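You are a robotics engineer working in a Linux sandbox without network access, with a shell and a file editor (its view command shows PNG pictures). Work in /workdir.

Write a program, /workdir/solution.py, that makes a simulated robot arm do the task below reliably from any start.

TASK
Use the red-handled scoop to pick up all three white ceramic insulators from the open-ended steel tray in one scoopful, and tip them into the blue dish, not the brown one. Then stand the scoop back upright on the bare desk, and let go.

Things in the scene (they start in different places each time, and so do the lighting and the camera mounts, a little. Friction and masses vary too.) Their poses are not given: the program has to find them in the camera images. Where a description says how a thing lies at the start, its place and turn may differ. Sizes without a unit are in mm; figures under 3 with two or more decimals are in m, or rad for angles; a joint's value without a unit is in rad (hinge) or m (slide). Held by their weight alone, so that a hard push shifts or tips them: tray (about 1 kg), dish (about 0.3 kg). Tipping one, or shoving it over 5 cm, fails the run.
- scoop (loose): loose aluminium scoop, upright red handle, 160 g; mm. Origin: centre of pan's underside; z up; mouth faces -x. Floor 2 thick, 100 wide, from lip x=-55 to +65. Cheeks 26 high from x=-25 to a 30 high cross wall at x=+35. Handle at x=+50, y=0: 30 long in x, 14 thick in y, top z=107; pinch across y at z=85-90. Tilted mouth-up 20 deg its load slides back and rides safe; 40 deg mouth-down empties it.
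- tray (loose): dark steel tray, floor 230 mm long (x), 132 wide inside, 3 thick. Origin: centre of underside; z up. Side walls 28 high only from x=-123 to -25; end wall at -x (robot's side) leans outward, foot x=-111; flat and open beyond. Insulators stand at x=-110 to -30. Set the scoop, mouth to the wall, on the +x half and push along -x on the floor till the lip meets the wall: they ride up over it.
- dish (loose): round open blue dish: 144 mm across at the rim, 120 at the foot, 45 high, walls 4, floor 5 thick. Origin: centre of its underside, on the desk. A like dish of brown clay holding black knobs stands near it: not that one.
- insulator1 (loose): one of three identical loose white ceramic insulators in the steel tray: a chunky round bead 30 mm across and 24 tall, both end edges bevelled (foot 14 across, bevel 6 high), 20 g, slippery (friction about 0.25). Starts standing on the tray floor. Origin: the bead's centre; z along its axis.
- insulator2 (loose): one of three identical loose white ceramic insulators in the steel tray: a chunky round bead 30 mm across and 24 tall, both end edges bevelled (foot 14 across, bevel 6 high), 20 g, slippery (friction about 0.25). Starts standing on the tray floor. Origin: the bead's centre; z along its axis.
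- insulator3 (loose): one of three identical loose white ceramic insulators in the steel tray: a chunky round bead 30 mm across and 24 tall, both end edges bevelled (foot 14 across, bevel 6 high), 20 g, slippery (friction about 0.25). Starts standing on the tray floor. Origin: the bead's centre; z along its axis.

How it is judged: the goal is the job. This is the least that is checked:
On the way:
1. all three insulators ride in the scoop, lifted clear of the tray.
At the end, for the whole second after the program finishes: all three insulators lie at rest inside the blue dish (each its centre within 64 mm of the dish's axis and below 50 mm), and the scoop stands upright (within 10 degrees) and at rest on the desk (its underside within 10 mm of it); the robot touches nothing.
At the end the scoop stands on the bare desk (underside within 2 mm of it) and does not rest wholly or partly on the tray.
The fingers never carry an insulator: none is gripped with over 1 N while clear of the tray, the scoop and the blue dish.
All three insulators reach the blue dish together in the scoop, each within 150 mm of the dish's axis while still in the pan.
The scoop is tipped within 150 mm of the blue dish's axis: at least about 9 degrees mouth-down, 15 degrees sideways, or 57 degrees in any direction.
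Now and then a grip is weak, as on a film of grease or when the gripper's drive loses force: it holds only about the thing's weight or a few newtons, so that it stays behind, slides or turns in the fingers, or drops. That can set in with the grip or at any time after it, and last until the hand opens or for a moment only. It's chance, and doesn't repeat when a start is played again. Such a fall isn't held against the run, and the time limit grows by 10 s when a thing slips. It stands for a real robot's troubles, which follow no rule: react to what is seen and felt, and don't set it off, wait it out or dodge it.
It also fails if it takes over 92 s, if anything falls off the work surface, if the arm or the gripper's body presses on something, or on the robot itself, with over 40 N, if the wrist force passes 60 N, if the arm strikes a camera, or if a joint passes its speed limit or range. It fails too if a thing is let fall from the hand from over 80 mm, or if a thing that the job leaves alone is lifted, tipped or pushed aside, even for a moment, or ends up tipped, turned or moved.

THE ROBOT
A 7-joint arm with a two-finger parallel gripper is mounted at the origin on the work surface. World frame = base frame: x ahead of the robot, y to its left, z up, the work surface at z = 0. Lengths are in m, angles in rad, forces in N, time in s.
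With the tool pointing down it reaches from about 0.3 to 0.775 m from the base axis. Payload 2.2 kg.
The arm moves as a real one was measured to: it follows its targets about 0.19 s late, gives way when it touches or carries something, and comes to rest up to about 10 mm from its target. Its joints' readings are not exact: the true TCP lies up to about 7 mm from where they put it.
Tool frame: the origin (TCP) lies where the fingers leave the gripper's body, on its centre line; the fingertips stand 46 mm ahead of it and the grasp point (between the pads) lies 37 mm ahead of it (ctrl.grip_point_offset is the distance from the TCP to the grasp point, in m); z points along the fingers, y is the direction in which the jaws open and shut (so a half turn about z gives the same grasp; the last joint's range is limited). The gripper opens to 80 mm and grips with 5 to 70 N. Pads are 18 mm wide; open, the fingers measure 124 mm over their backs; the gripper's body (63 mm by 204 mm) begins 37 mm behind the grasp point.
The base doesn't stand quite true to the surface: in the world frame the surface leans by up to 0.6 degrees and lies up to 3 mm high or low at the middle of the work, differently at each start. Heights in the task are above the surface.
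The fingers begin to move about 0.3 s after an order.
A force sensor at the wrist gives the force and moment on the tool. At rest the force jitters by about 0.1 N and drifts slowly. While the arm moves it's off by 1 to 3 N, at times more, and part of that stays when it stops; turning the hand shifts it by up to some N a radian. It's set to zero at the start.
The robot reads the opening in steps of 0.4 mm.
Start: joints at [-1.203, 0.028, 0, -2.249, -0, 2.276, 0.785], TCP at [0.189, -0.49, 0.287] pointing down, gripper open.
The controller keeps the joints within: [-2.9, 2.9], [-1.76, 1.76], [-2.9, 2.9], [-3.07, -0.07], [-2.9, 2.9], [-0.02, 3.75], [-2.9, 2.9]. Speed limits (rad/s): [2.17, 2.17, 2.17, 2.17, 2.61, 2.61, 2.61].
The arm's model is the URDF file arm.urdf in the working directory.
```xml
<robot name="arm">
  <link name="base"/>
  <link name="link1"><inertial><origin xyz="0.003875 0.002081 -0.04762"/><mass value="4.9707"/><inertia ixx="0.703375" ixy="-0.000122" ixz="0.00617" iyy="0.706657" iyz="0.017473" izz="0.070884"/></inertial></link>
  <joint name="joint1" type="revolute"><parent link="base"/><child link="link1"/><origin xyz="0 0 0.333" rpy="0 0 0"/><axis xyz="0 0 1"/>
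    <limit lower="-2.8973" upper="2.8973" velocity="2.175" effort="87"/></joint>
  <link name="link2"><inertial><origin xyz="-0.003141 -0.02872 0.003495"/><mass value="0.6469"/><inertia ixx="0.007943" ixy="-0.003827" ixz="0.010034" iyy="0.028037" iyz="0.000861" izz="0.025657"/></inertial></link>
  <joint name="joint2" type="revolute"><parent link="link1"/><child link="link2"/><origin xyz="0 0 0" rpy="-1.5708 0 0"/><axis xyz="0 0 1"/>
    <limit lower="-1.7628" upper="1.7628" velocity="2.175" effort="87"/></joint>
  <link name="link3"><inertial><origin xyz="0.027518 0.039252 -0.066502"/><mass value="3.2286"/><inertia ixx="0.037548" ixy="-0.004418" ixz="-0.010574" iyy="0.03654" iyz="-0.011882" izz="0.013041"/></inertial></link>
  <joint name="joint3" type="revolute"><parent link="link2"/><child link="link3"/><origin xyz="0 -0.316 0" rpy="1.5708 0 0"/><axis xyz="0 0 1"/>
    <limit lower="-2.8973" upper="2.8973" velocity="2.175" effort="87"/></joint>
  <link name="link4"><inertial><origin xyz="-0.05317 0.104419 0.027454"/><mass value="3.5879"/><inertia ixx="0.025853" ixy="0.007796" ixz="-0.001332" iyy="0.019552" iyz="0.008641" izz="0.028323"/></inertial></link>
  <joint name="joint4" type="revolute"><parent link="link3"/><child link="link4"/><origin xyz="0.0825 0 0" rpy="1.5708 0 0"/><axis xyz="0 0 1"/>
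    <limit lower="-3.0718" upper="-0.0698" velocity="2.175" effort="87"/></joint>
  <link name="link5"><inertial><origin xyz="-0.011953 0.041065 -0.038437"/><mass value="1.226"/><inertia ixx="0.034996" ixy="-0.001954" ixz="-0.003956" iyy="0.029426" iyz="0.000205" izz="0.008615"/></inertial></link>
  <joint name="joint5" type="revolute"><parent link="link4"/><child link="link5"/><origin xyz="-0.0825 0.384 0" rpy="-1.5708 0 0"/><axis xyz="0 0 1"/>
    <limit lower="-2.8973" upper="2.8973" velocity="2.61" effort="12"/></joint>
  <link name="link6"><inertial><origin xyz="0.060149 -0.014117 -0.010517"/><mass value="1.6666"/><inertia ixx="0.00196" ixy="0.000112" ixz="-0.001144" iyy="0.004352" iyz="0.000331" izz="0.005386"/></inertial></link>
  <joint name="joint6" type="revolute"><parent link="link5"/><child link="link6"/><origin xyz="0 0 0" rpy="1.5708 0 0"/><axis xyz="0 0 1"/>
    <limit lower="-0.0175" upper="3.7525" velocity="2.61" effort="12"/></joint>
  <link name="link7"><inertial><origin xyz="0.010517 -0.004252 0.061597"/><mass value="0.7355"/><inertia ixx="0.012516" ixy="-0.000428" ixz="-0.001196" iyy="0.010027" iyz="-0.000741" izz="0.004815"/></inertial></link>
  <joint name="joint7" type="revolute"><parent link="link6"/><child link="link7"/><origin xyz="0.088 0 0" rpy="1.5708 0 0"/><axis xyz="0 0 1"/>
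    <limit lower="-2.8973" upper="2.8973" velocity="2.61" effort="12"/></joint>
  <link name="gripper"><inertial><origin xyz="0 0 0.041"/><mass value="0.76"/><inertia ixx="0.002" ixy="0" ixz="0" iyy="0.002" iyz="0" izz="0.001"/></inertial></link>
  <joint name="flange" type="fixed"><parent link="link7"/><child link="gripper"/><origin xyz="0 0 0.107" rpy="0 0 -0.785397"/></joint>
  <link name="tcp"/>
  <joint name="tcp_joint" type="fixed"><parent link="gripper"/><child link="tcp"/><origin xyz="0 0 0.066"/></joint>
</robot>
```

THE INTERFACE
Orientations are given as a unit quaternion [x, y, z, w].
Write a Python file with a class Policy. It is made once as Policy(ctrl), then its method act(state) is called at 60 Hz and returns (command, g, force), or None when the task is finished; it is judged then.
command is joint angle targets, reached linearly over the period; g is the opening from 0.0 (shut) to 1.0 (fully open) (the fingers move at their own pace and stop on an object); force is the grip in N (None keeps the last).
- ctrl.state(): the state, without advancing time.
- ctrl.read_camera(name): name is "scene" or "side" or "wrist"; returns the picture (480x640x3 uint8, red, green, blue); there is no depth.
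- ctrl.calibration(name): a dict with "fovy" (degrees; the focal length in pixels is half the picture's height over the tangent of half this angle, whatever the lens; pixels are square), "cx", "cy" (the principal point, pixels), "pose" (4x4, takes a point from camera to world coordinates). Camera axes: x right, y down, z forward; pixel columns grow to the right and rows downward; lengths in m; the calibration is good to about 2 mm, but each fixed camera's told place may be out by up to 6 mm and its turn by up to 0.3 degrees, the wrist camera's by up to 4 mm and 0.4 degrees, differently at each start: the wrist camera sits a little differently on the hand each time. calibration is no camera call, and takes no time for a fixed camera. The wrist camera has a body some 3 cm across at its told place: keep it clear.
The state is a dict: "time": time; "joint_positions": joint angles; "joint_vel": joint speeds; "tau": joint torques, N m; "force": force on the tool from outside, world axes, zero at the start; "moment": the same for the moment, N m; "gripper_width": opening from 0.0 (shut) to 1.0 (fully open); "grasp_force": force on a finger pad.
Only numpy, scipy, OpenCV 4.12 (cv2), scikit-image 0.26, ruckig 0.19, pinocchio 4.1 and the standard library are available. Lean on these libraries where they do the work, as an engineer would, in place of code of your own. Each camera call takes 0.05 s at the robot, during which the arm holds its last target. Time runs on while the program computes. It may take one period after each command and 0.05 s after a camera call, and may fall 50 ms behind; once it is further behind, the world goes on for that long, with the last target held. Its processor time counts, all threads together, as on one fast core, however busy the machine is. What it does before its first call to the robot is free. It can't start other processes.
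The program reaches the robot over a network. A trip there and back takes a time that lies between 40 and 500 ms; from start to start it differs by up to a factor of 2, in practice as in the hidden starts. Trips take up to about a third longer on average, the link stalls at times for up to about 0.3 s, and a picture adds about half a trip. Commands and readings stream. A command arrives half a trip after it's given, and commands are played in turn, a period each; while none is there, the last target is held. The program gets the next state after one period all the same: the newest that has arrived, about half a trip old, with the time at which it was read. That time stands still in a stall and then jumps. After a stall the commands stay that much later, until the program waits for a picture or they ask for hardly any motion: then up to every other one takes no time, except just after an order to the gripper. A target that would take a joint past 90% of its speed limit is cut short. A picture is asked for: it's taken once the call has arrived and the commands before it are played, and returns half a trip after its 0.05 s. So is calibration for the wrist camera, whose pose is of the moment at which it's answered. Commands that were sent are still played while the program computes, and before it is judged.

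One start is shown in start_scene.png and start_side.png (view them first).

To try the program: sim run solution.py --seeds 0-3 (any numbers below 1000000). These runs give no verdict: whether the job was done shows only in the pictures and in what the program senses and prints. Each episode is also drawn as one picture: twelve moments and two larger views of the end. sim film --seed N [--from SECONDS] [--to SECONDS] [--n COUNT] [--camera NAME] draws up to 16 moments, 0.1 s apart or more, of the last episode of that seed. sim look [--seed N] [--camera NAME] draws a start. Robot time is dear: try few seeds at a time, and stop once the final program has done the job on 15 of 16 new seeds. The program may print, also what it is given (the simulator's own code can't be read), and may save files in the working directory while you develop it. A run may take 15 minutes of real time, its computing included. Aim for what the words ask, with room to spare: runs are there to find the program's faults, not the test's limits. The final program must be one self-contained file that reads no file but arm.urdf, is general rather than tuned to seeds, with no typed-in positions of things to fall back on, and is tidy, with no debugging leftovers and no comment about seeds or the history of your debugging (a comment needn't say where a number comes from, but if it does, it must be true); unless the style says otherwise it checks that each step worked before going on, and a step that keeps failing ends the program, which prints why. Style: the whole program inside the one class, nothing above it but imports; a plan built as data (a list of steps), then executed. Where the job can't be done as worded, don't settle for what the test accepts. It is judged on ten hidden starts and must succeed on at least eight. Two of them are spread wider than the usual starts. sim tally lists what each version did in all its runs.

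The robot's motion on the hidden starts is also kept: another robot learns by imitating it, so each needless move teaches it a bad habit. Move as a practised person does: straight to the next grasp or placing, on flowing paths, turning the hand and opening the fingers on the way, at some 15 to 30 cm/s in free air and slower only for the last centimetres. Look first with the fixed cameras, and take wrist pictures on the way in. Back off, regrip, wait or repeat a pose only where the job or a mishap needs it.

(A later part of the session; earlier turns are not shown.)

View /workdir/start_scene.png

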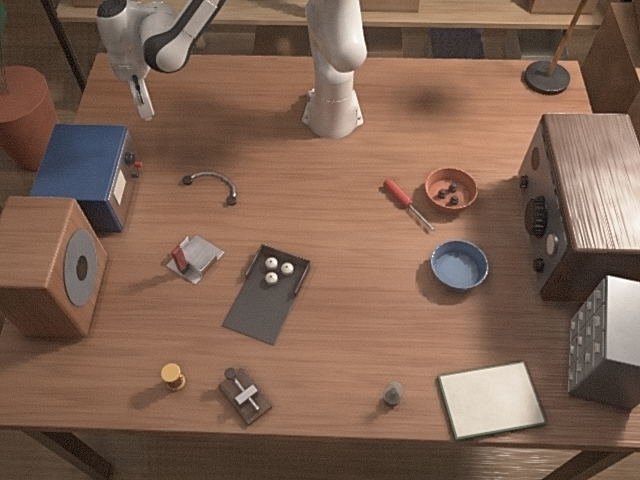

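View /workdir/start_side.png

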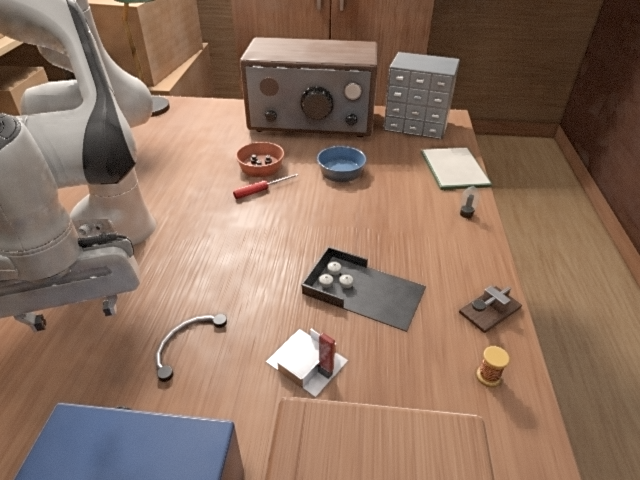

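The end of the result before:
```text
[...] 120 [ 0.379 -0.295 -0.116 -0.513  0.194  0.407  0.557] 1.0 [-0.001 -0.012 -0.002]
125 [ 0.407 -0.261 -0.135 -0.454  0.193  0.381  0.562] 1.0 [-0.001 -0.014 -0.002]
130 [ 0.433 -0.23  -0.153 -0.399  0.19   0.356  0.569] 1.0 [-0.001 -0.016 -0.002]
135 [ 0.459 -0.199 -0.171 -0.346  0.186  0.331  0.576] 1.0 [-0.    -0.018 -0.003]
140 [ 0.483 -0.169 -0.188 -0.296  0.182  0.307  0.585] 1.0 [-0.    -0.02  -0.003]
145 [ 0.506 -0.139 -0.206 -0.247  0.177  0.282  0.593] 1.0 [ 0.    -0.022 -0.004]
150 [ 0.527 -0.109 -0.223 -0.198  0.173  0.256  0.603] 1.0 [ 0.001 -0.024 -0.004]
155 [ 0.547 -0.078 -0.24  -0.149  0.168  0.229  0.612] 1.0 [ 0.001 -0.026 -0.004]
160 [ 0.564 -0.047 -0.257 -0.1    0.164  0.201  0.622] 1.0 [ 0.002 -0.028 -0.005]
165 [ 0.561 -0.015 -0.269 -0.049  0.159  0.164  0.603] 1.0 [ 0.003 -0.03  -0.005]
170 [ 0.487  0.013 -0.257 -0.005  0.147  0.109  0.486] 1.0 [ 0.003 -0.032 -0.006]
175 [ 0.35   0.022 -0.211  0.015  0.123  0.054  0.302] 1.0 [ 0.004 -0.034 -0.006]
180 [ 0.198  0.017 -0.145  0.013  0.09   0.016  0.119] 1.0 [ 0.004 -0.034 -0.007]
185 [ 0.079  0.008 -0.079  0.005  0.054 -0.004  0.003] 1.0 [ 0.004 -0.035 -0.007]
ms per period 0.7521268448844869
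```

```bash
cd /workdir; python dev/mk.py dev/f10.py "('carry:go dish',0.0,'weak',30)"; sim run dev/f10.py --seeds 10
```

```text
seed 10: ran (41.81 s, 0.16 s of it while the program computed)
  peaks (forces smoothed over 0.04 s; joint_speed as a share of its limit): {'wrist_N': 7.79, 'joint_speed': 0.6}
  printed:
    Stage 'carry': the grip has weakened; recovering.
    Stage 'carry': an insulator is still in the tray; recovering.
    Done: three insulators are in the blue dish and the scoop stands on the desk.
    logs/r_ce6f.pkl lean 0 FAULT ('carry:go dish', 0.0, 'weak', 30) | locate_sco2 [2 1 3 2] 1.00 | locate_tra2 [ 1  3  0 12] 0.92 | locate_tra1 [  3   1   0 -32] 1.00 | locate_tra1 [ 18   1   0 -31] 1.00 | locate_tra1 [-12   1   0 -32] 1.00 | check_lift2 [0 0 0 1] 0.85 | search_sco2 [  2   0   3 -20] 0.83 | locate_sco2 [ 1 -1  1 11] 0.89 | check_lift2 [0 3 0 7] 0.82 | locate_tra2 [0 0 0 7] 0.90 | locate_tra1 [-1  0  0  1] 1.00 | locate_tra1 [14  0  0  1] 1.00 | locate_tra1 [-16   0   0   0] 1.00 | check_lift2 [0 0 0 1] 0.84 | check_tip2 [-2  0 -3 -4] 0.87 | check_scoo2 [ 0  0  1 33] 0.89
seed 10 drawn, picture: /workdir/pics/film_47_10.png
1 run
```

View /workdir/pics/film_47_10.png

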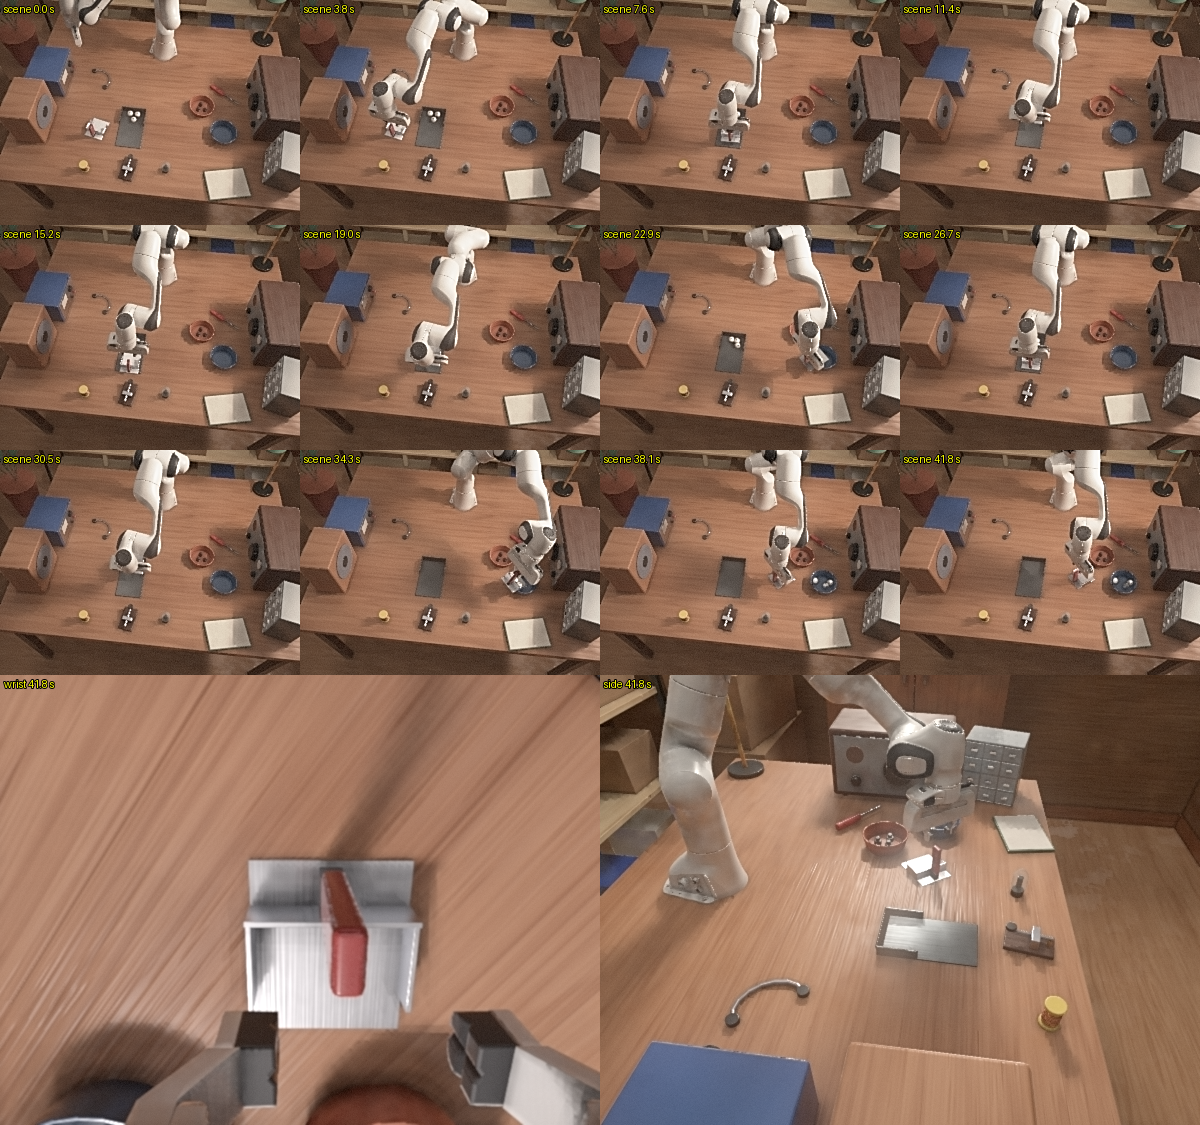

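```bash
cd /workdir; sim film --seed 10 --from 35.5 --to 43 --n 16 --camera scene; python -c "
import cv2,glob,os
f=max(glob.glob('pics/part_*_10.png'),key=os.path.getmtime);print(f,cv2.imread(f).shape)"; sim film --seed 10 --from 41 --to 43 --n 4 --camera scene;python -c "
import cv2,glob,os
f=max(glob.glob('pics/part_*_10.png'),key=os.path.getmtime);print(f,cv2.imread(f).shape)"
```

```text
picture: /workdir/pics/part_3_10.png
pics/part_3_10.png (900, 1200, 3)
picture: /workdir/pics/part_4_10.png
pics/part_4_10.png (900, 1200, 3)
```

```bash
cd /workdir; python -c "
import cv2,numpy as np
a=cv2.imread('pics/part_3_10.png')
t=[]
for i in range(16):
    c=a[i//4*225:i//4*225+225,i%4*300:i%4*300+300];d=cv2.resize(c[112:152,198:248],None,fx=6,fy=6,interpolation=cv2.INTER_CUBIC);d[:14,:80]=c[:14,:80];t.append(d)
cv2.imwrite('pics/z.png',np.vstack([np.hstack(t[i:i+4]) for i in range(0,16,4)]))"
```

View /workdir/pics/z.png

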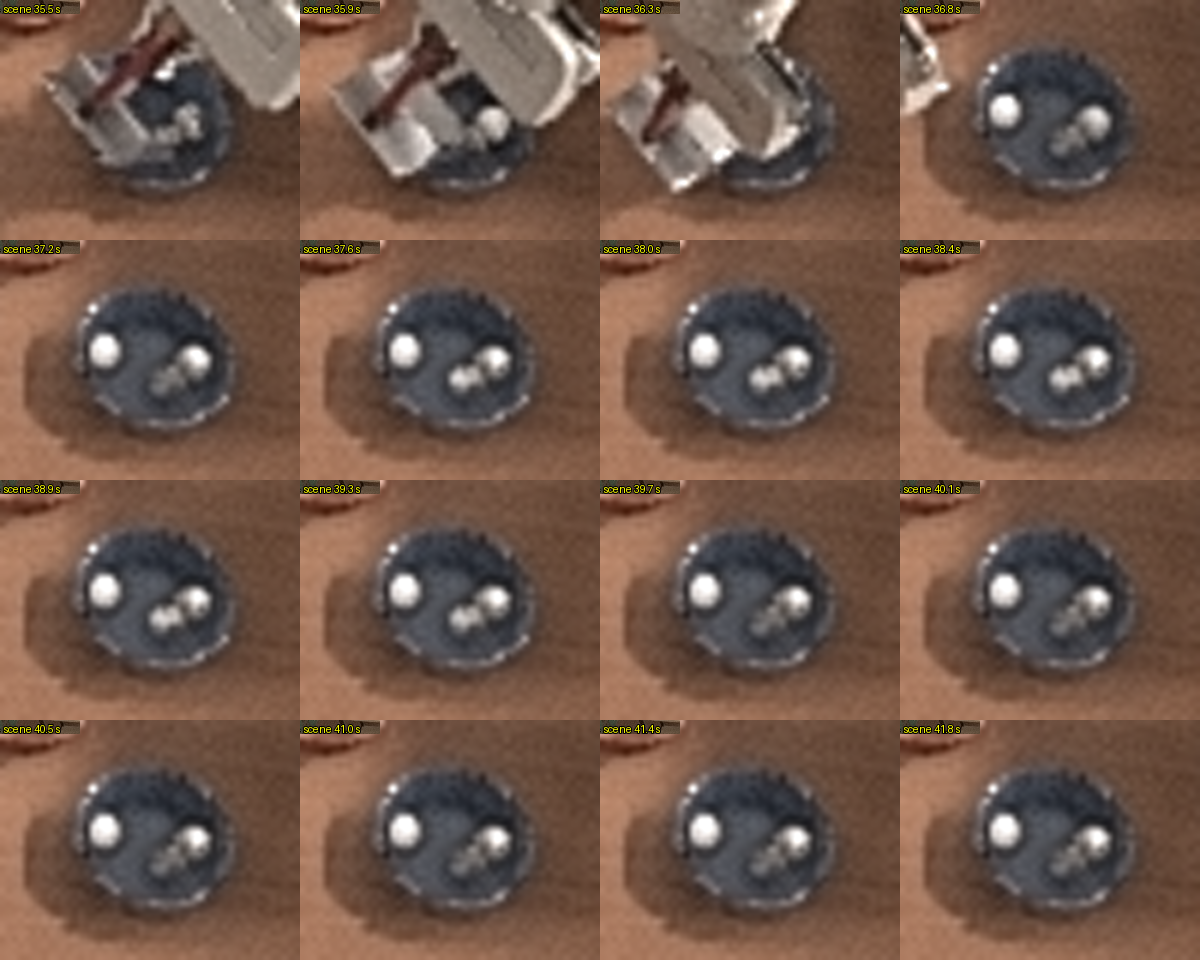

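```bash
cd /workdir; awk 'length>120{print FILENAME": "FNR}' solution.py; python -m pyflakes solution.py 2>/dev/null; python - <<'E'
import re,collections
s=open('solution.py').read()
for n in set(re.findall(r'def (\w+)',s))|set(re.findall(r'self\.(\w+)',s))|set(re.findall(r'^    ([A-Z_]+)\b',s,re.M)):
    if len(re.findall(r'\b'+n+r'\b',s))<2: print('once',n)
E
grep -n '#' solution.py | grep -v -- '-----'; sim run solution.py --seeds 100-105
```

```text
once act
32:    # Geometry in the things' own frames, m.
39:    # The lip's x and z, and the pitch, relative to the place named.
53:    # The arm's servo and drives, fitted to its logged torques (SI units).
73:        self.q_max[3] = -0.55  # short of the straight elbow
140:            # The stages below are used only after a mishap.
202:        # The hindmost insulator wedges the other two apart: centre the lane on the row they form.
284:        # The pads centre and square the handle; only its place and pitch between them are free.
359:            height = self.lip_at(place)[2]  # well below zero once weak fingers slide down the handle
407:        # The handle's red must end where the fit says; unlike the floor's edge, that shows in any glare.
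425:            height = refuge[2] + self.TRAVEL_HEIGHT + 0.025  # room for a dangling lip
580:            damping = 5 + 1e4 * max(np.linalg.norm(error[:3]) - 0.008, 0) if follow else 1  # calm when out of reach
875:        # At the last look the hand must not hide the dish from the scene camera.
seed 100: ran (24.1 s, 0.06 s of it while the program computed)
  peaks (forces smoothed over 0.04 s; joint_speed as a share of its limit): {'wrist_N': 3.95, 'joint_speed': 0.64}
  printed:
    Done: three insulators are in the blue dish and the scoop stands on the desk.
seed 101: ran (30.73 s, 0.07 s of it while the program computed)
  peaks (forces smoothed over 0.04 s; joint_speed as a share of its limit): {'wrist_N': 4.18, 'joint_speed': 0.64}
  printed:
    Stage 'scoop': the grip has weakened; recovering.
    Done: three insulators are in the blue dish and the scoop stands on the desk.
seed 102: ran (22.07 s, 0.09 s of it while the program computed)
  peaks (forces smoothed over 0.04 s; joint_speed as a share of its limit): {'wrist_N': 6.16, 'joint_speed': 0.62}
  printed:
    Done: three insulators are in the blue dish and the scoop stands on the desk.
seed 103: ran (22.58 s, 0.07 s of it while the program computed)
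  peaks (forces smoothed over 0.04 s; joint_speed as a share of its limit): {'wrist_N': 5.65, 'joint_speed': 0.61}
  printed:
    Done: three insulators are in the blue dish and the scoop stands on the desk.
seed 104: ran (28.76 s, 0.1 s of it while the program computed)
  peaks (forces smoothed over 0.04 s; joint_speed as a share of its limit): {'wrist_N': 4.81, 'joint_speed': 0.59}
  printed:
    Stage 'scoop': the scoop has slipped in the fingers; recovering.
    Done: three insulators are in the blue dish and the scoop stands on the desk.
seed 105: ran (21.51 s, 0.11 s of it while the program computed)
  peaks (forces smoothed over 0.04 s; joint_speed as a share of its limit): {'wrist_N': 3.19, 'joint_speed': 0.59}
  printed:
    Done: three insulators are in the blue dish and the scoop stands on the desk.
seed 100 drawn, picture: /workdir/pics/film_53_100.png
seed 101 drawn, picture: /workdir/pics/film_53_101.png
seed 102 drawn, picture: /workdir/pics/film_53_102.png
seed 103 drawn, picture: /workdir/pics/film_53_103.png
seed 104 drawn, picture: /workdir/pics/film_53_104.png
seed 105 drawn, picture: /workdir/pics/film_53_105.png
6 run
```

```bash
cd /workdir; cat > dev/ends.py <<'E'
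import sys,subprocess,cv2,numpy as np
rows=[]
for s in sys.argv[1:]:
    f=subprocess.run(['sim','film','--seed',s,'--n','4','--camera','scene'],capture_output=True,text=True).stdout.split()[-1]
    a=cv2.imread(f);A,B=a[:450,:600],a[450:,600:]
    d=cv2.absdiff(A,B);d=np.clip(d.astype(int)*3,0,255).astype(np.uint8)
    r=np.hstack([cv2.resize(x[140:380,120:520],None,fx=1.3,fy=1.3,interpolation=cv2.INTER_CUBIC) for x in(A,B,d)])
    rows.append(cv2.putText(r,s,(5,22),0,.8,(0,255,255),2))
cv2.imwrite('pics/z.png',np.vstack(rows))
E
python dev/ends.py 100 101 102 103 104 105 && echo ok
```

```text
ok
```

View /workdir/pics/z.png

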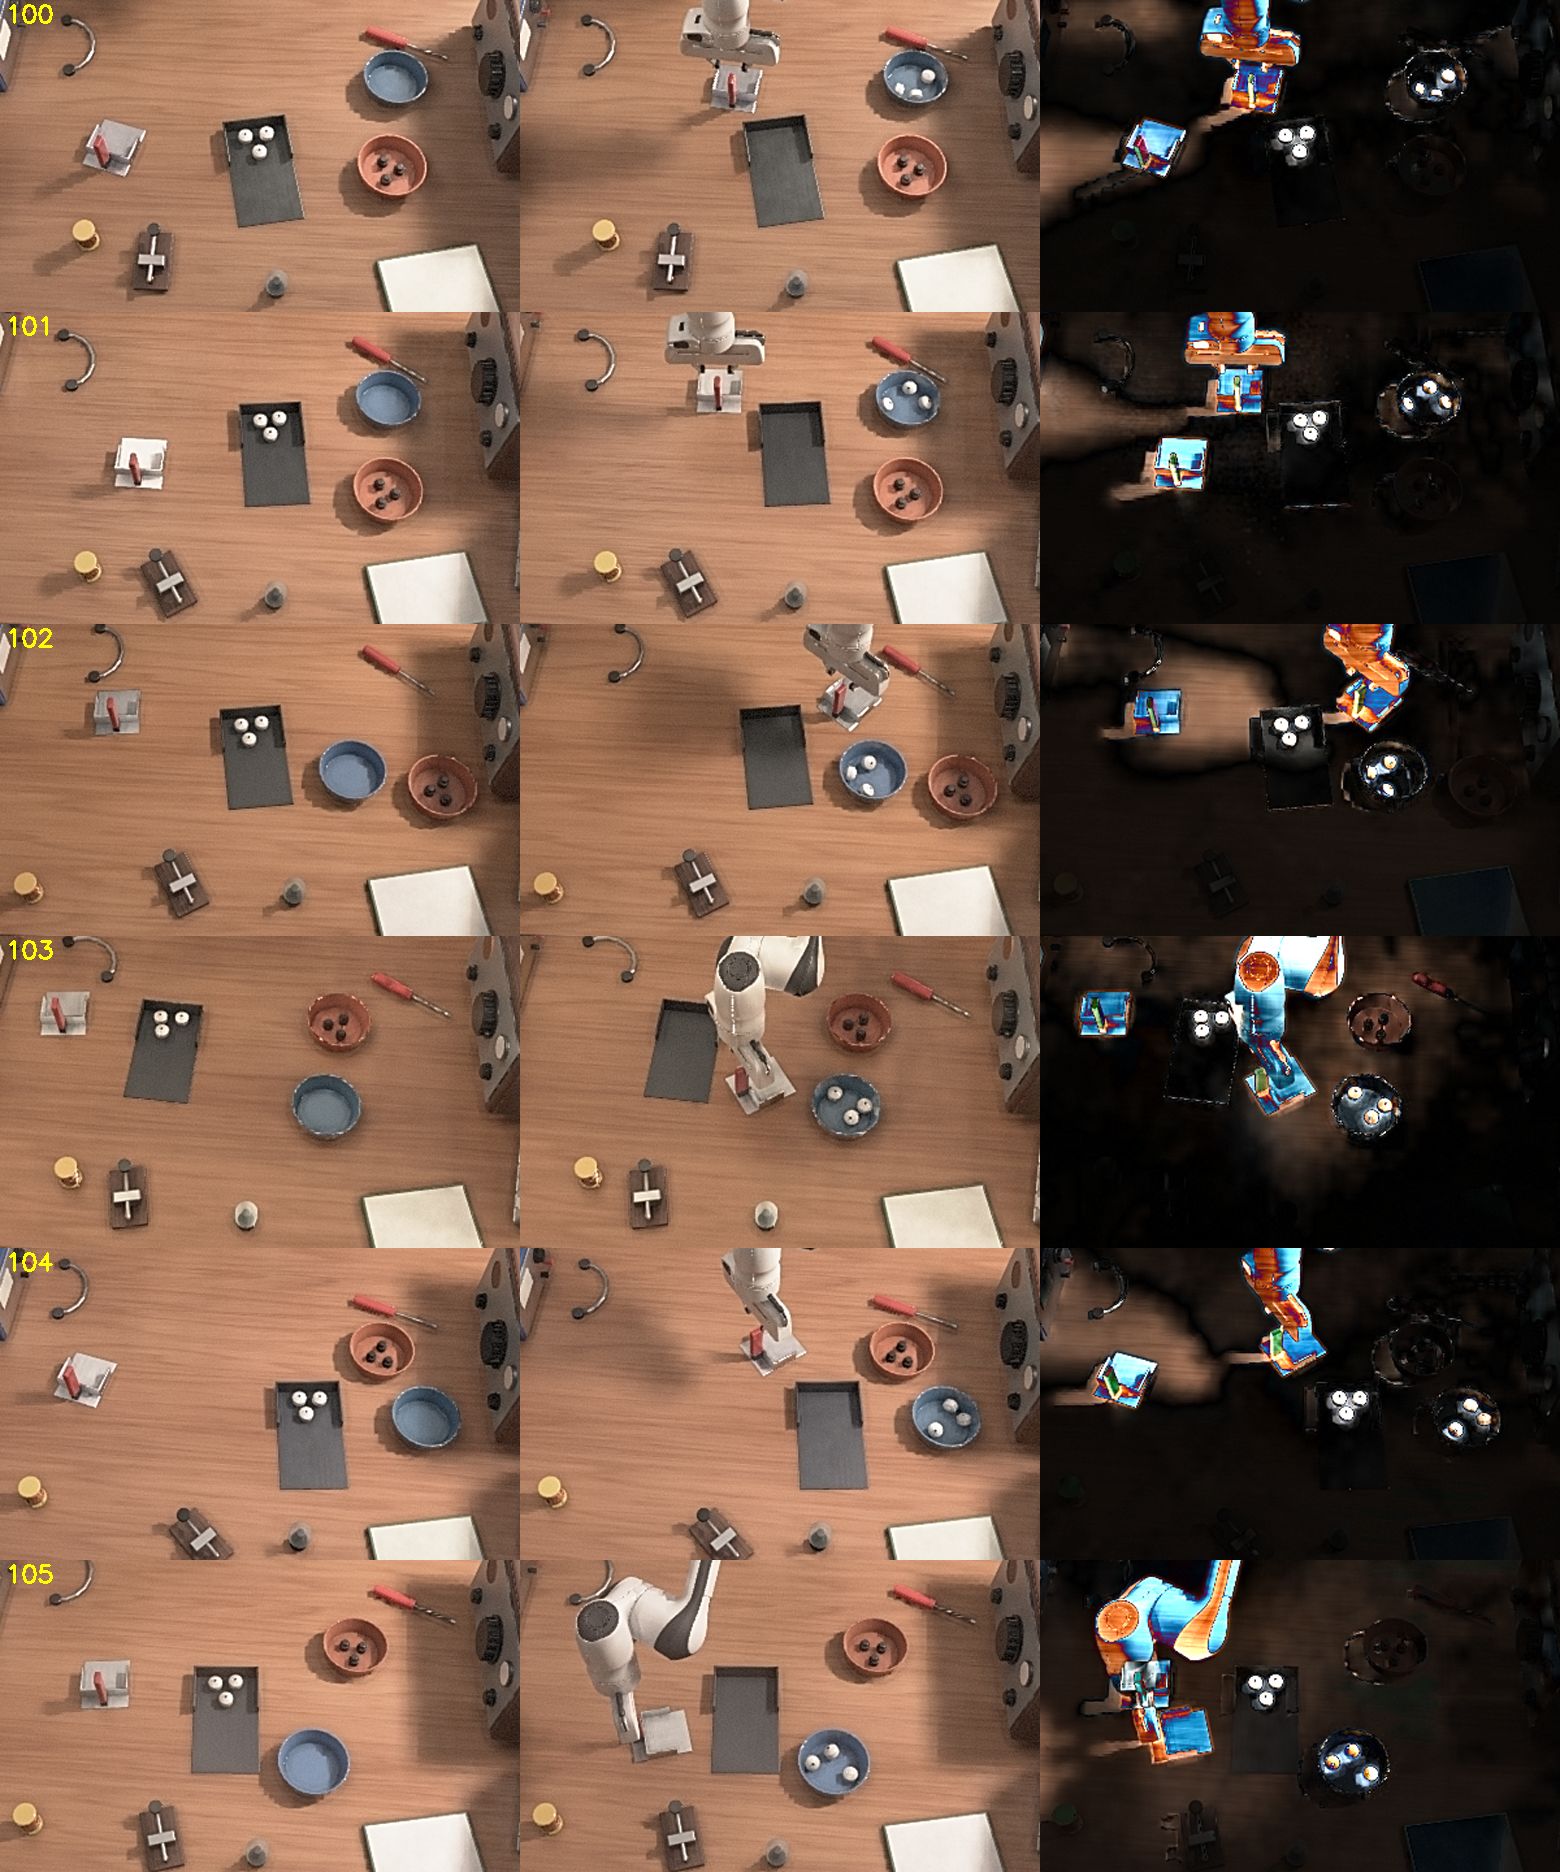

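```bash
cd /workdir; sim run solution.py --seeds 106-110 | grep -v drawn; python dev/ends.py 106 107 108 109 110 && echo ok
```

```text
seed 106: ran (25.76 s, 0.11 s of it while the program computed)
  peaks (forces smoothed over 0.04 s; joint_speed as a share of its limit): {'wrist_N': 6.07, 'joint_speed': 0.65}
  printed:
    Done: three insulators are in the blue dish and the scoop stands on the desk.
seed 107: ran (22.09 s, 0.07 s of it while the program computed)
  peaks (forces smoothed over 0.04 s; joint_speed as a share of its limit): {'wrist_N': 3.88, 'joint_speed': 0.61}
  printed:
    Done: three insulators are in the blue dish and the scoop stands on the desk.
seed 108: ran (22.28 s, 0.09 s of it while the program computed)
  peaks (forces smoothed over 0.04 s; joint_speed as a share of its limit): {'wrist_N': 4.35, 'joint_speed': 0.56}
  printed:
    Done: three insulators are in the blue dish and the scoop stands on the desk.
seed 109: ran (22.37 s, 0.08 s of it while the program computed)
  peaks (forces smoothed over 0.04 s; joint_speed as a share of its limit): {'wrist_N': 3.65, 'joint_speed': 0.62}
  printed:
    Done: three insulators are in the blue dish and the scoop stands on the desk.
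seed 110: ran (23.42 s, 0.05 s of it while the program computed)
  peaks (forces smoothed over 0.04 s; joint_speed as a share of its limit): {'wrist_N': 4.72, 'joint_speed': 0.62}
  printed:
    Done: three insulators are in the blue dish and the scoop stands on the desk.
5 run
ok
```

View /workdir/pics/z.png

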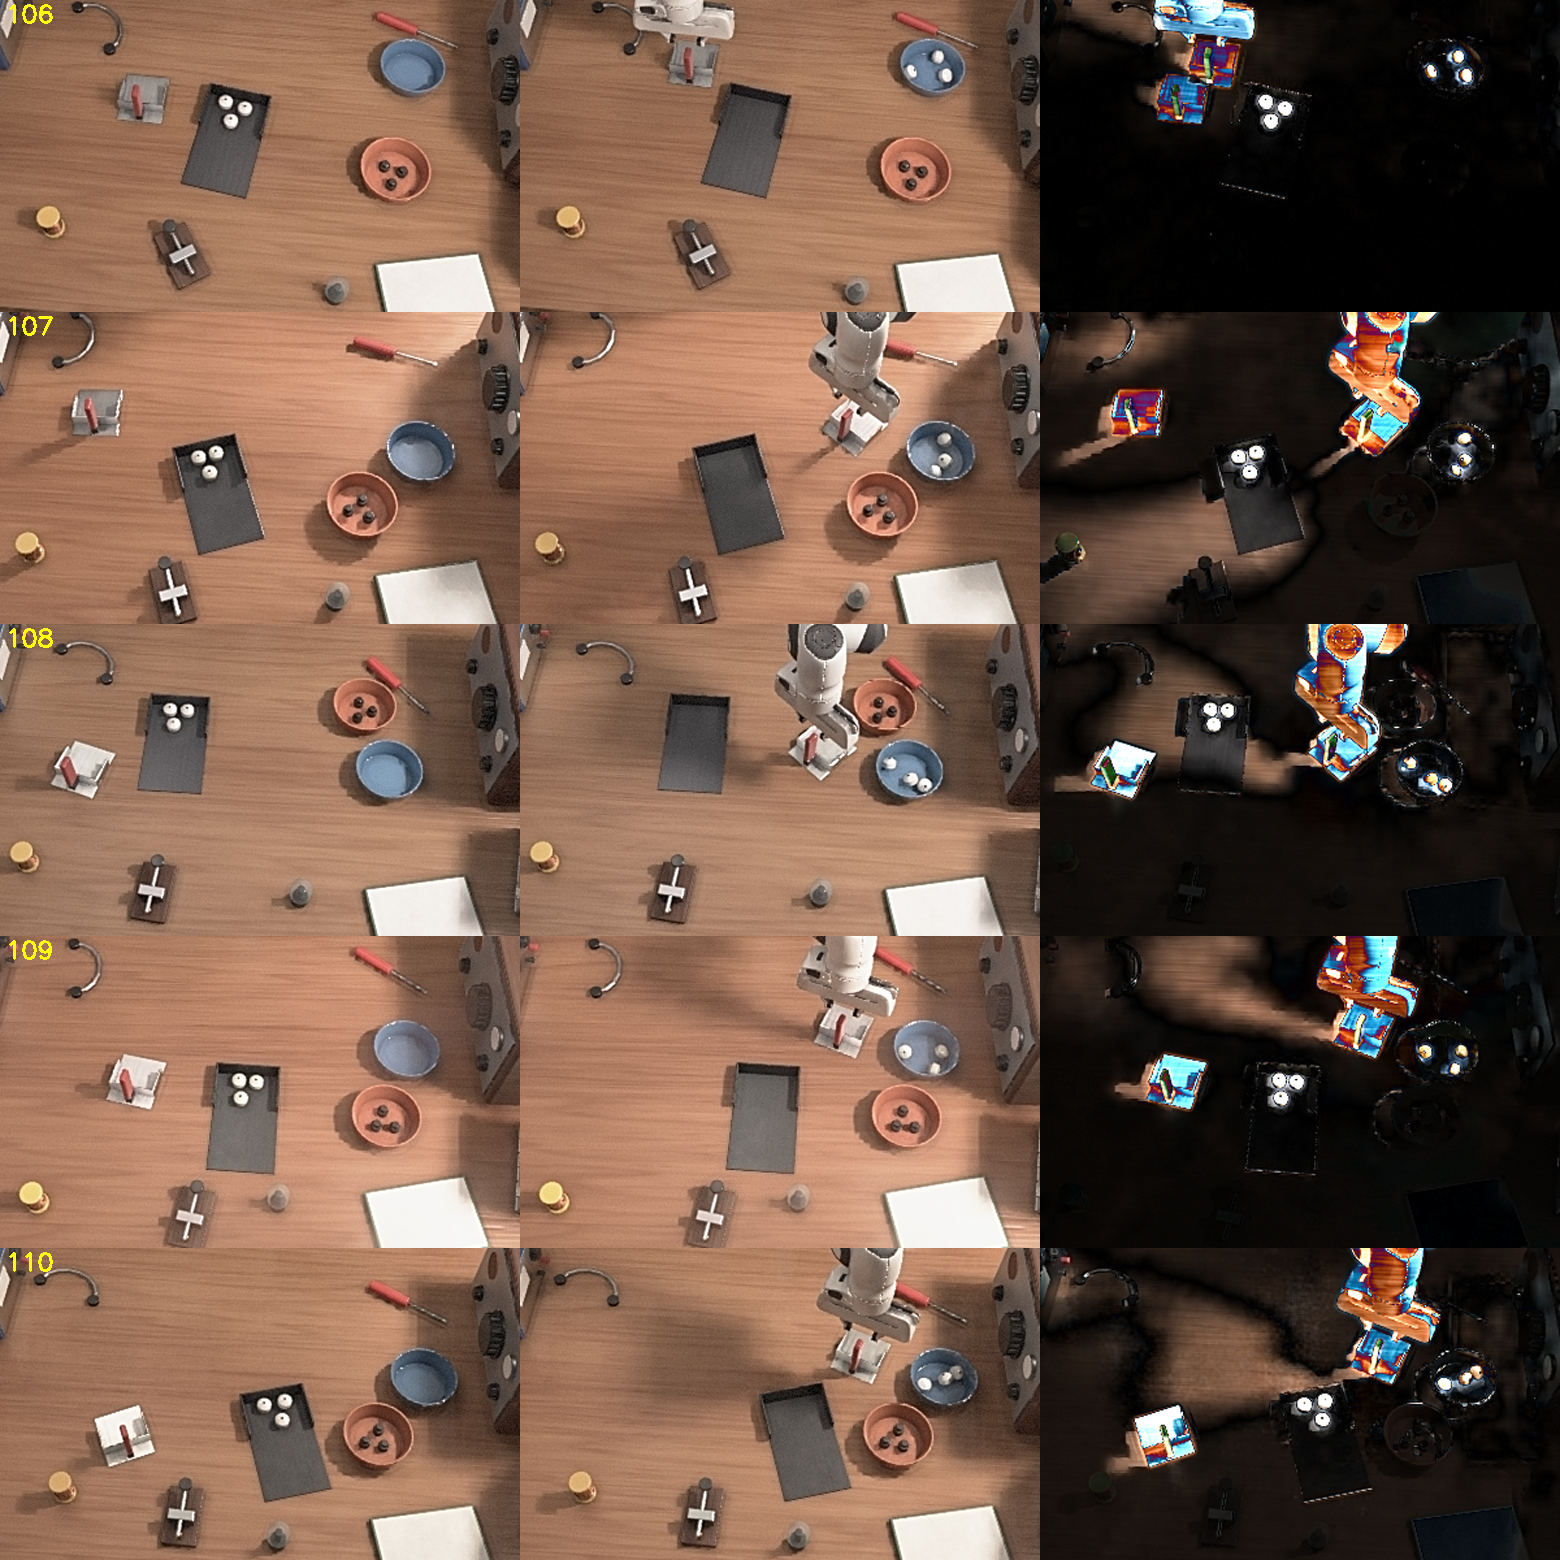

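```bash
cd /workdir; sim run solution.py --seeds 111-115 | grep -v drawn; python dev/ends.py 111 112 113 114 115 && echo ok
```

```text
seed 111: ran (29.22 s, 0.06 s of it while the program computed)
  peaks (forces smoothed over 0.04 s; joint_speed as a share of its limit): {'wrist_N': 5.43, 'joint_speed': 0.62}
  printed:
    Stage 'scoop': the grip has weakened; recovering.
    Done: three insulators are in the blue dish and the scoop stands on the desk.
seed 112: ran (34.2 s, 0.16 s of it while the program computed)
  peaks (forces smoothed over 0.04 s; joint_speed as a share of its limit): {'wrist_N': 11.28, 'joint_speed': 0.62}
  printed:
    Stage 'scoop': the grip has weakened; recovering.
    Stage 'scoop': the grip has weakened; recovering.
    Stage 'put down': the scoop has dropped; recovering.
    Done: three insulators are in the blue dish and the scoop stands on the desk.
seed 113: ran (27.98 s, 0.07 s of it while the program computed)
  peaks (forces smoothed over 0.04 s; joint_speed as a share of its limit): {'wrist_N': 4.26, 'joint_speed': 0.61}
  printed:
    Stage 'scoop': the grip has weakened; recovering.
    Done: three insulators are in the blue dish and the scoop stands on the desk.
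seed 114: ran (23.85 s, 0.08 s of it while the program computed)
  peaks (forces smoothed over 0.04 s; joint_speed as a share of its limit): {'wrist_N': 3.96, 'joint_speed': 0.62}
  printed:
    Done: three insulators are in the blue dish and the scoop stands on the desk.
seed 115: ran (22.62 s, 0.09 s of it while the program computed)
  peaks (forces smoothed over 0.04 s; joint_speed as a share of its limit): {'wrist_N': 3.68, 'joint_speed': 0.61}
  printed:
    Done: three insulators are in the blue dish and the scoop stands on the desk.
5 run
ok
```

View /workdir/pics/z.png

```bash
cd /workdir; sim film --seed 112 --from 3.5 --to 18.5 --n 16 --camera side; sim tally | tail -60
```

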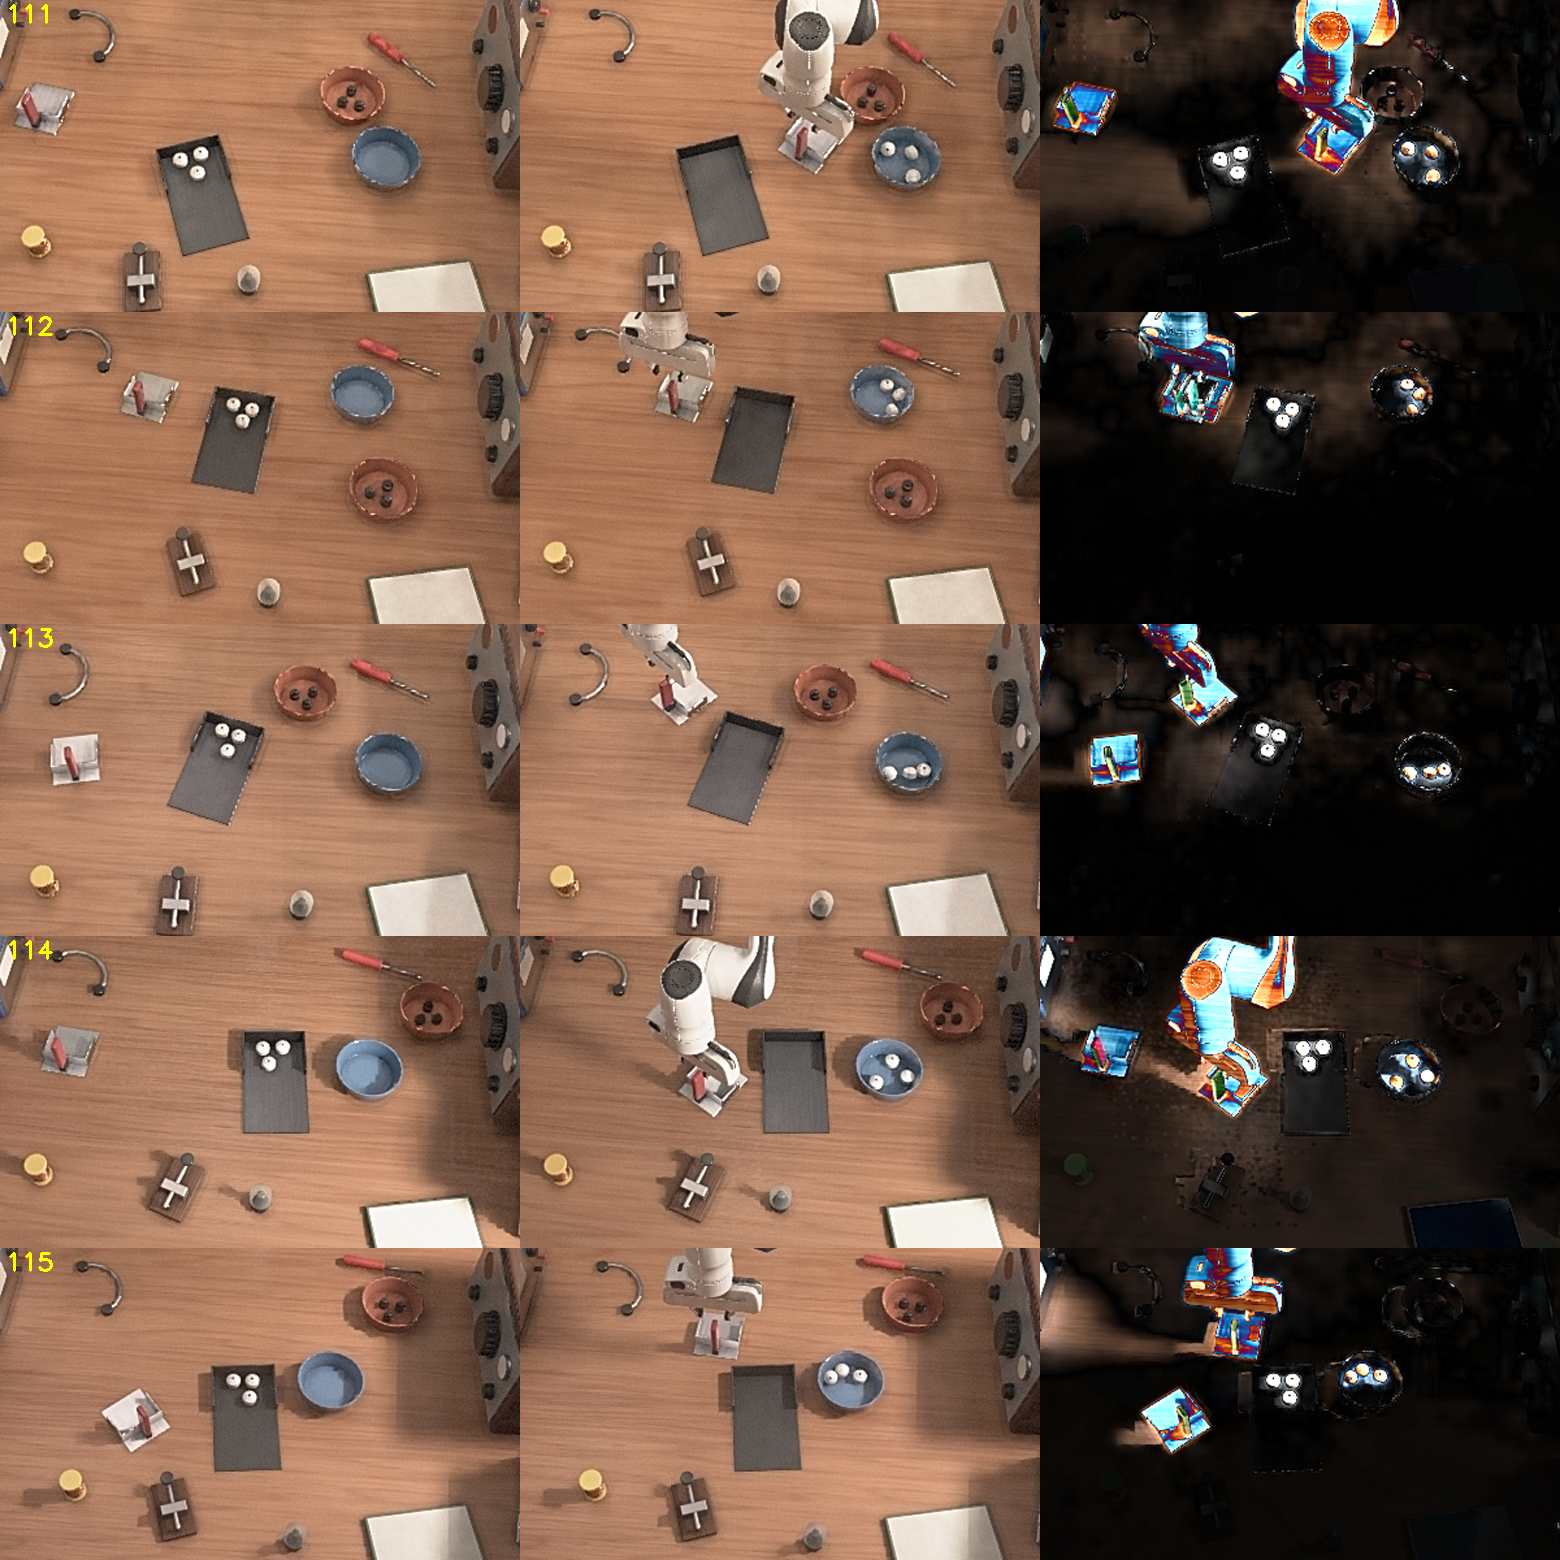

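```text
picture: /workdir/pics/part_21_112.png
versions 1-4: 31 runs
version 5, dev/f7.py: 1 runs, on seeds 7; peak wrist force 6 N, highest fall 28 mm, largest shift of a thing to be left alone 0 mm
version 6, dev/f6.py: 1 runs, on seeds 6; peak wrist force 7 N, highest fall 28 mm, largest shift of a thing to be left alone 0 mm
version 7, dev/f5.py: 1 runs, on seeds 5; peak wrist force 10 N, highest fall 32 mm, largest shift of a thing to be left alone 4 mm
version 8, dev/f9.py: 1 runs, on seeds 9; peak wrist force 3 N, highest fall 30 mm, largest shift of a thing to be left alone 0 mm
version 9, dev/f8.py: 1 runs, on seeds 8; peak wrist force 5 N, highest fall 24 mm, largest shift of a thing to be left alone 1 mm
version 10, dev/f6.py: 1 runs, on seeds 6; peak wrist force 6 N, highest fall 24 mm, largest shift of a thing to be left alone 0 mm
version 11, dev/f10.py: 1 runs, on seeds 10; peak wrist force 5 N, highest fall 29 mm, largest shift of a thing to be left alone 2 mm
version 12, dev/run.py: 6 runs, on seeds 11-16; peak wrist force 6 N, highest fall 36 mm, largest shift of a thing to be left alone 2 mm
version 13, dev/f10.py: 1 runs, on seeds 10; peak wrist force 30 N, highest fall 40 mm, largest shift of a thing to be left alone 5 mm
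version 14, dev/f11.py: 1 runs, on seeds 11; peak wrist force 4 N, highest fall 33 mm, largest shift of a thing to be left alone 1 mm
version 15, dev/f10.py: 1 runs, on seeds 10; peak wrist force 8 N, highest fall 22 mm, largest shift of a thing to be left alone 3 mm
version 16, solution.py as it stands: 16 runs, on seeds 100-115; peak wrist force 11 N, highest fall 37 mm, largest shift of a thing to be left alone 1 mm
```

View /workdir/pics/part_21_112.png

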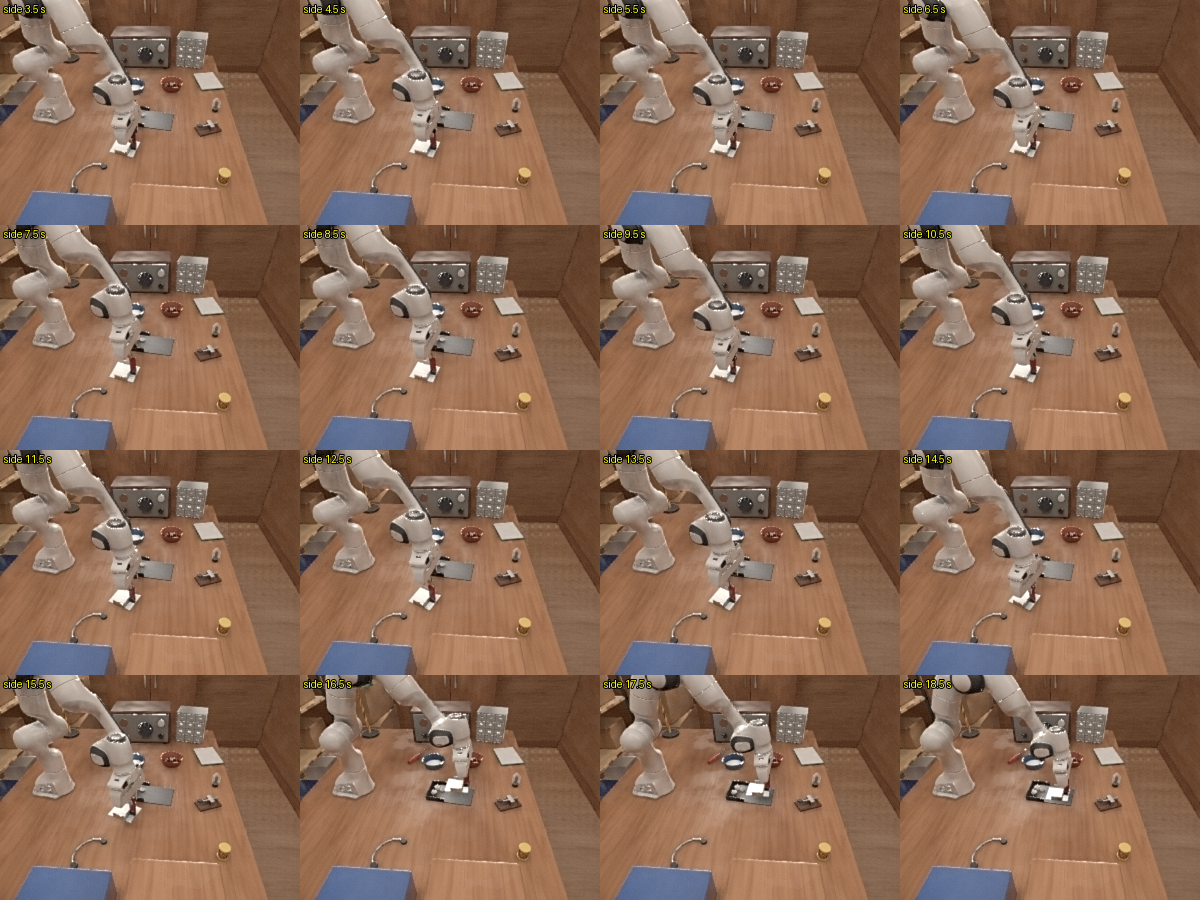

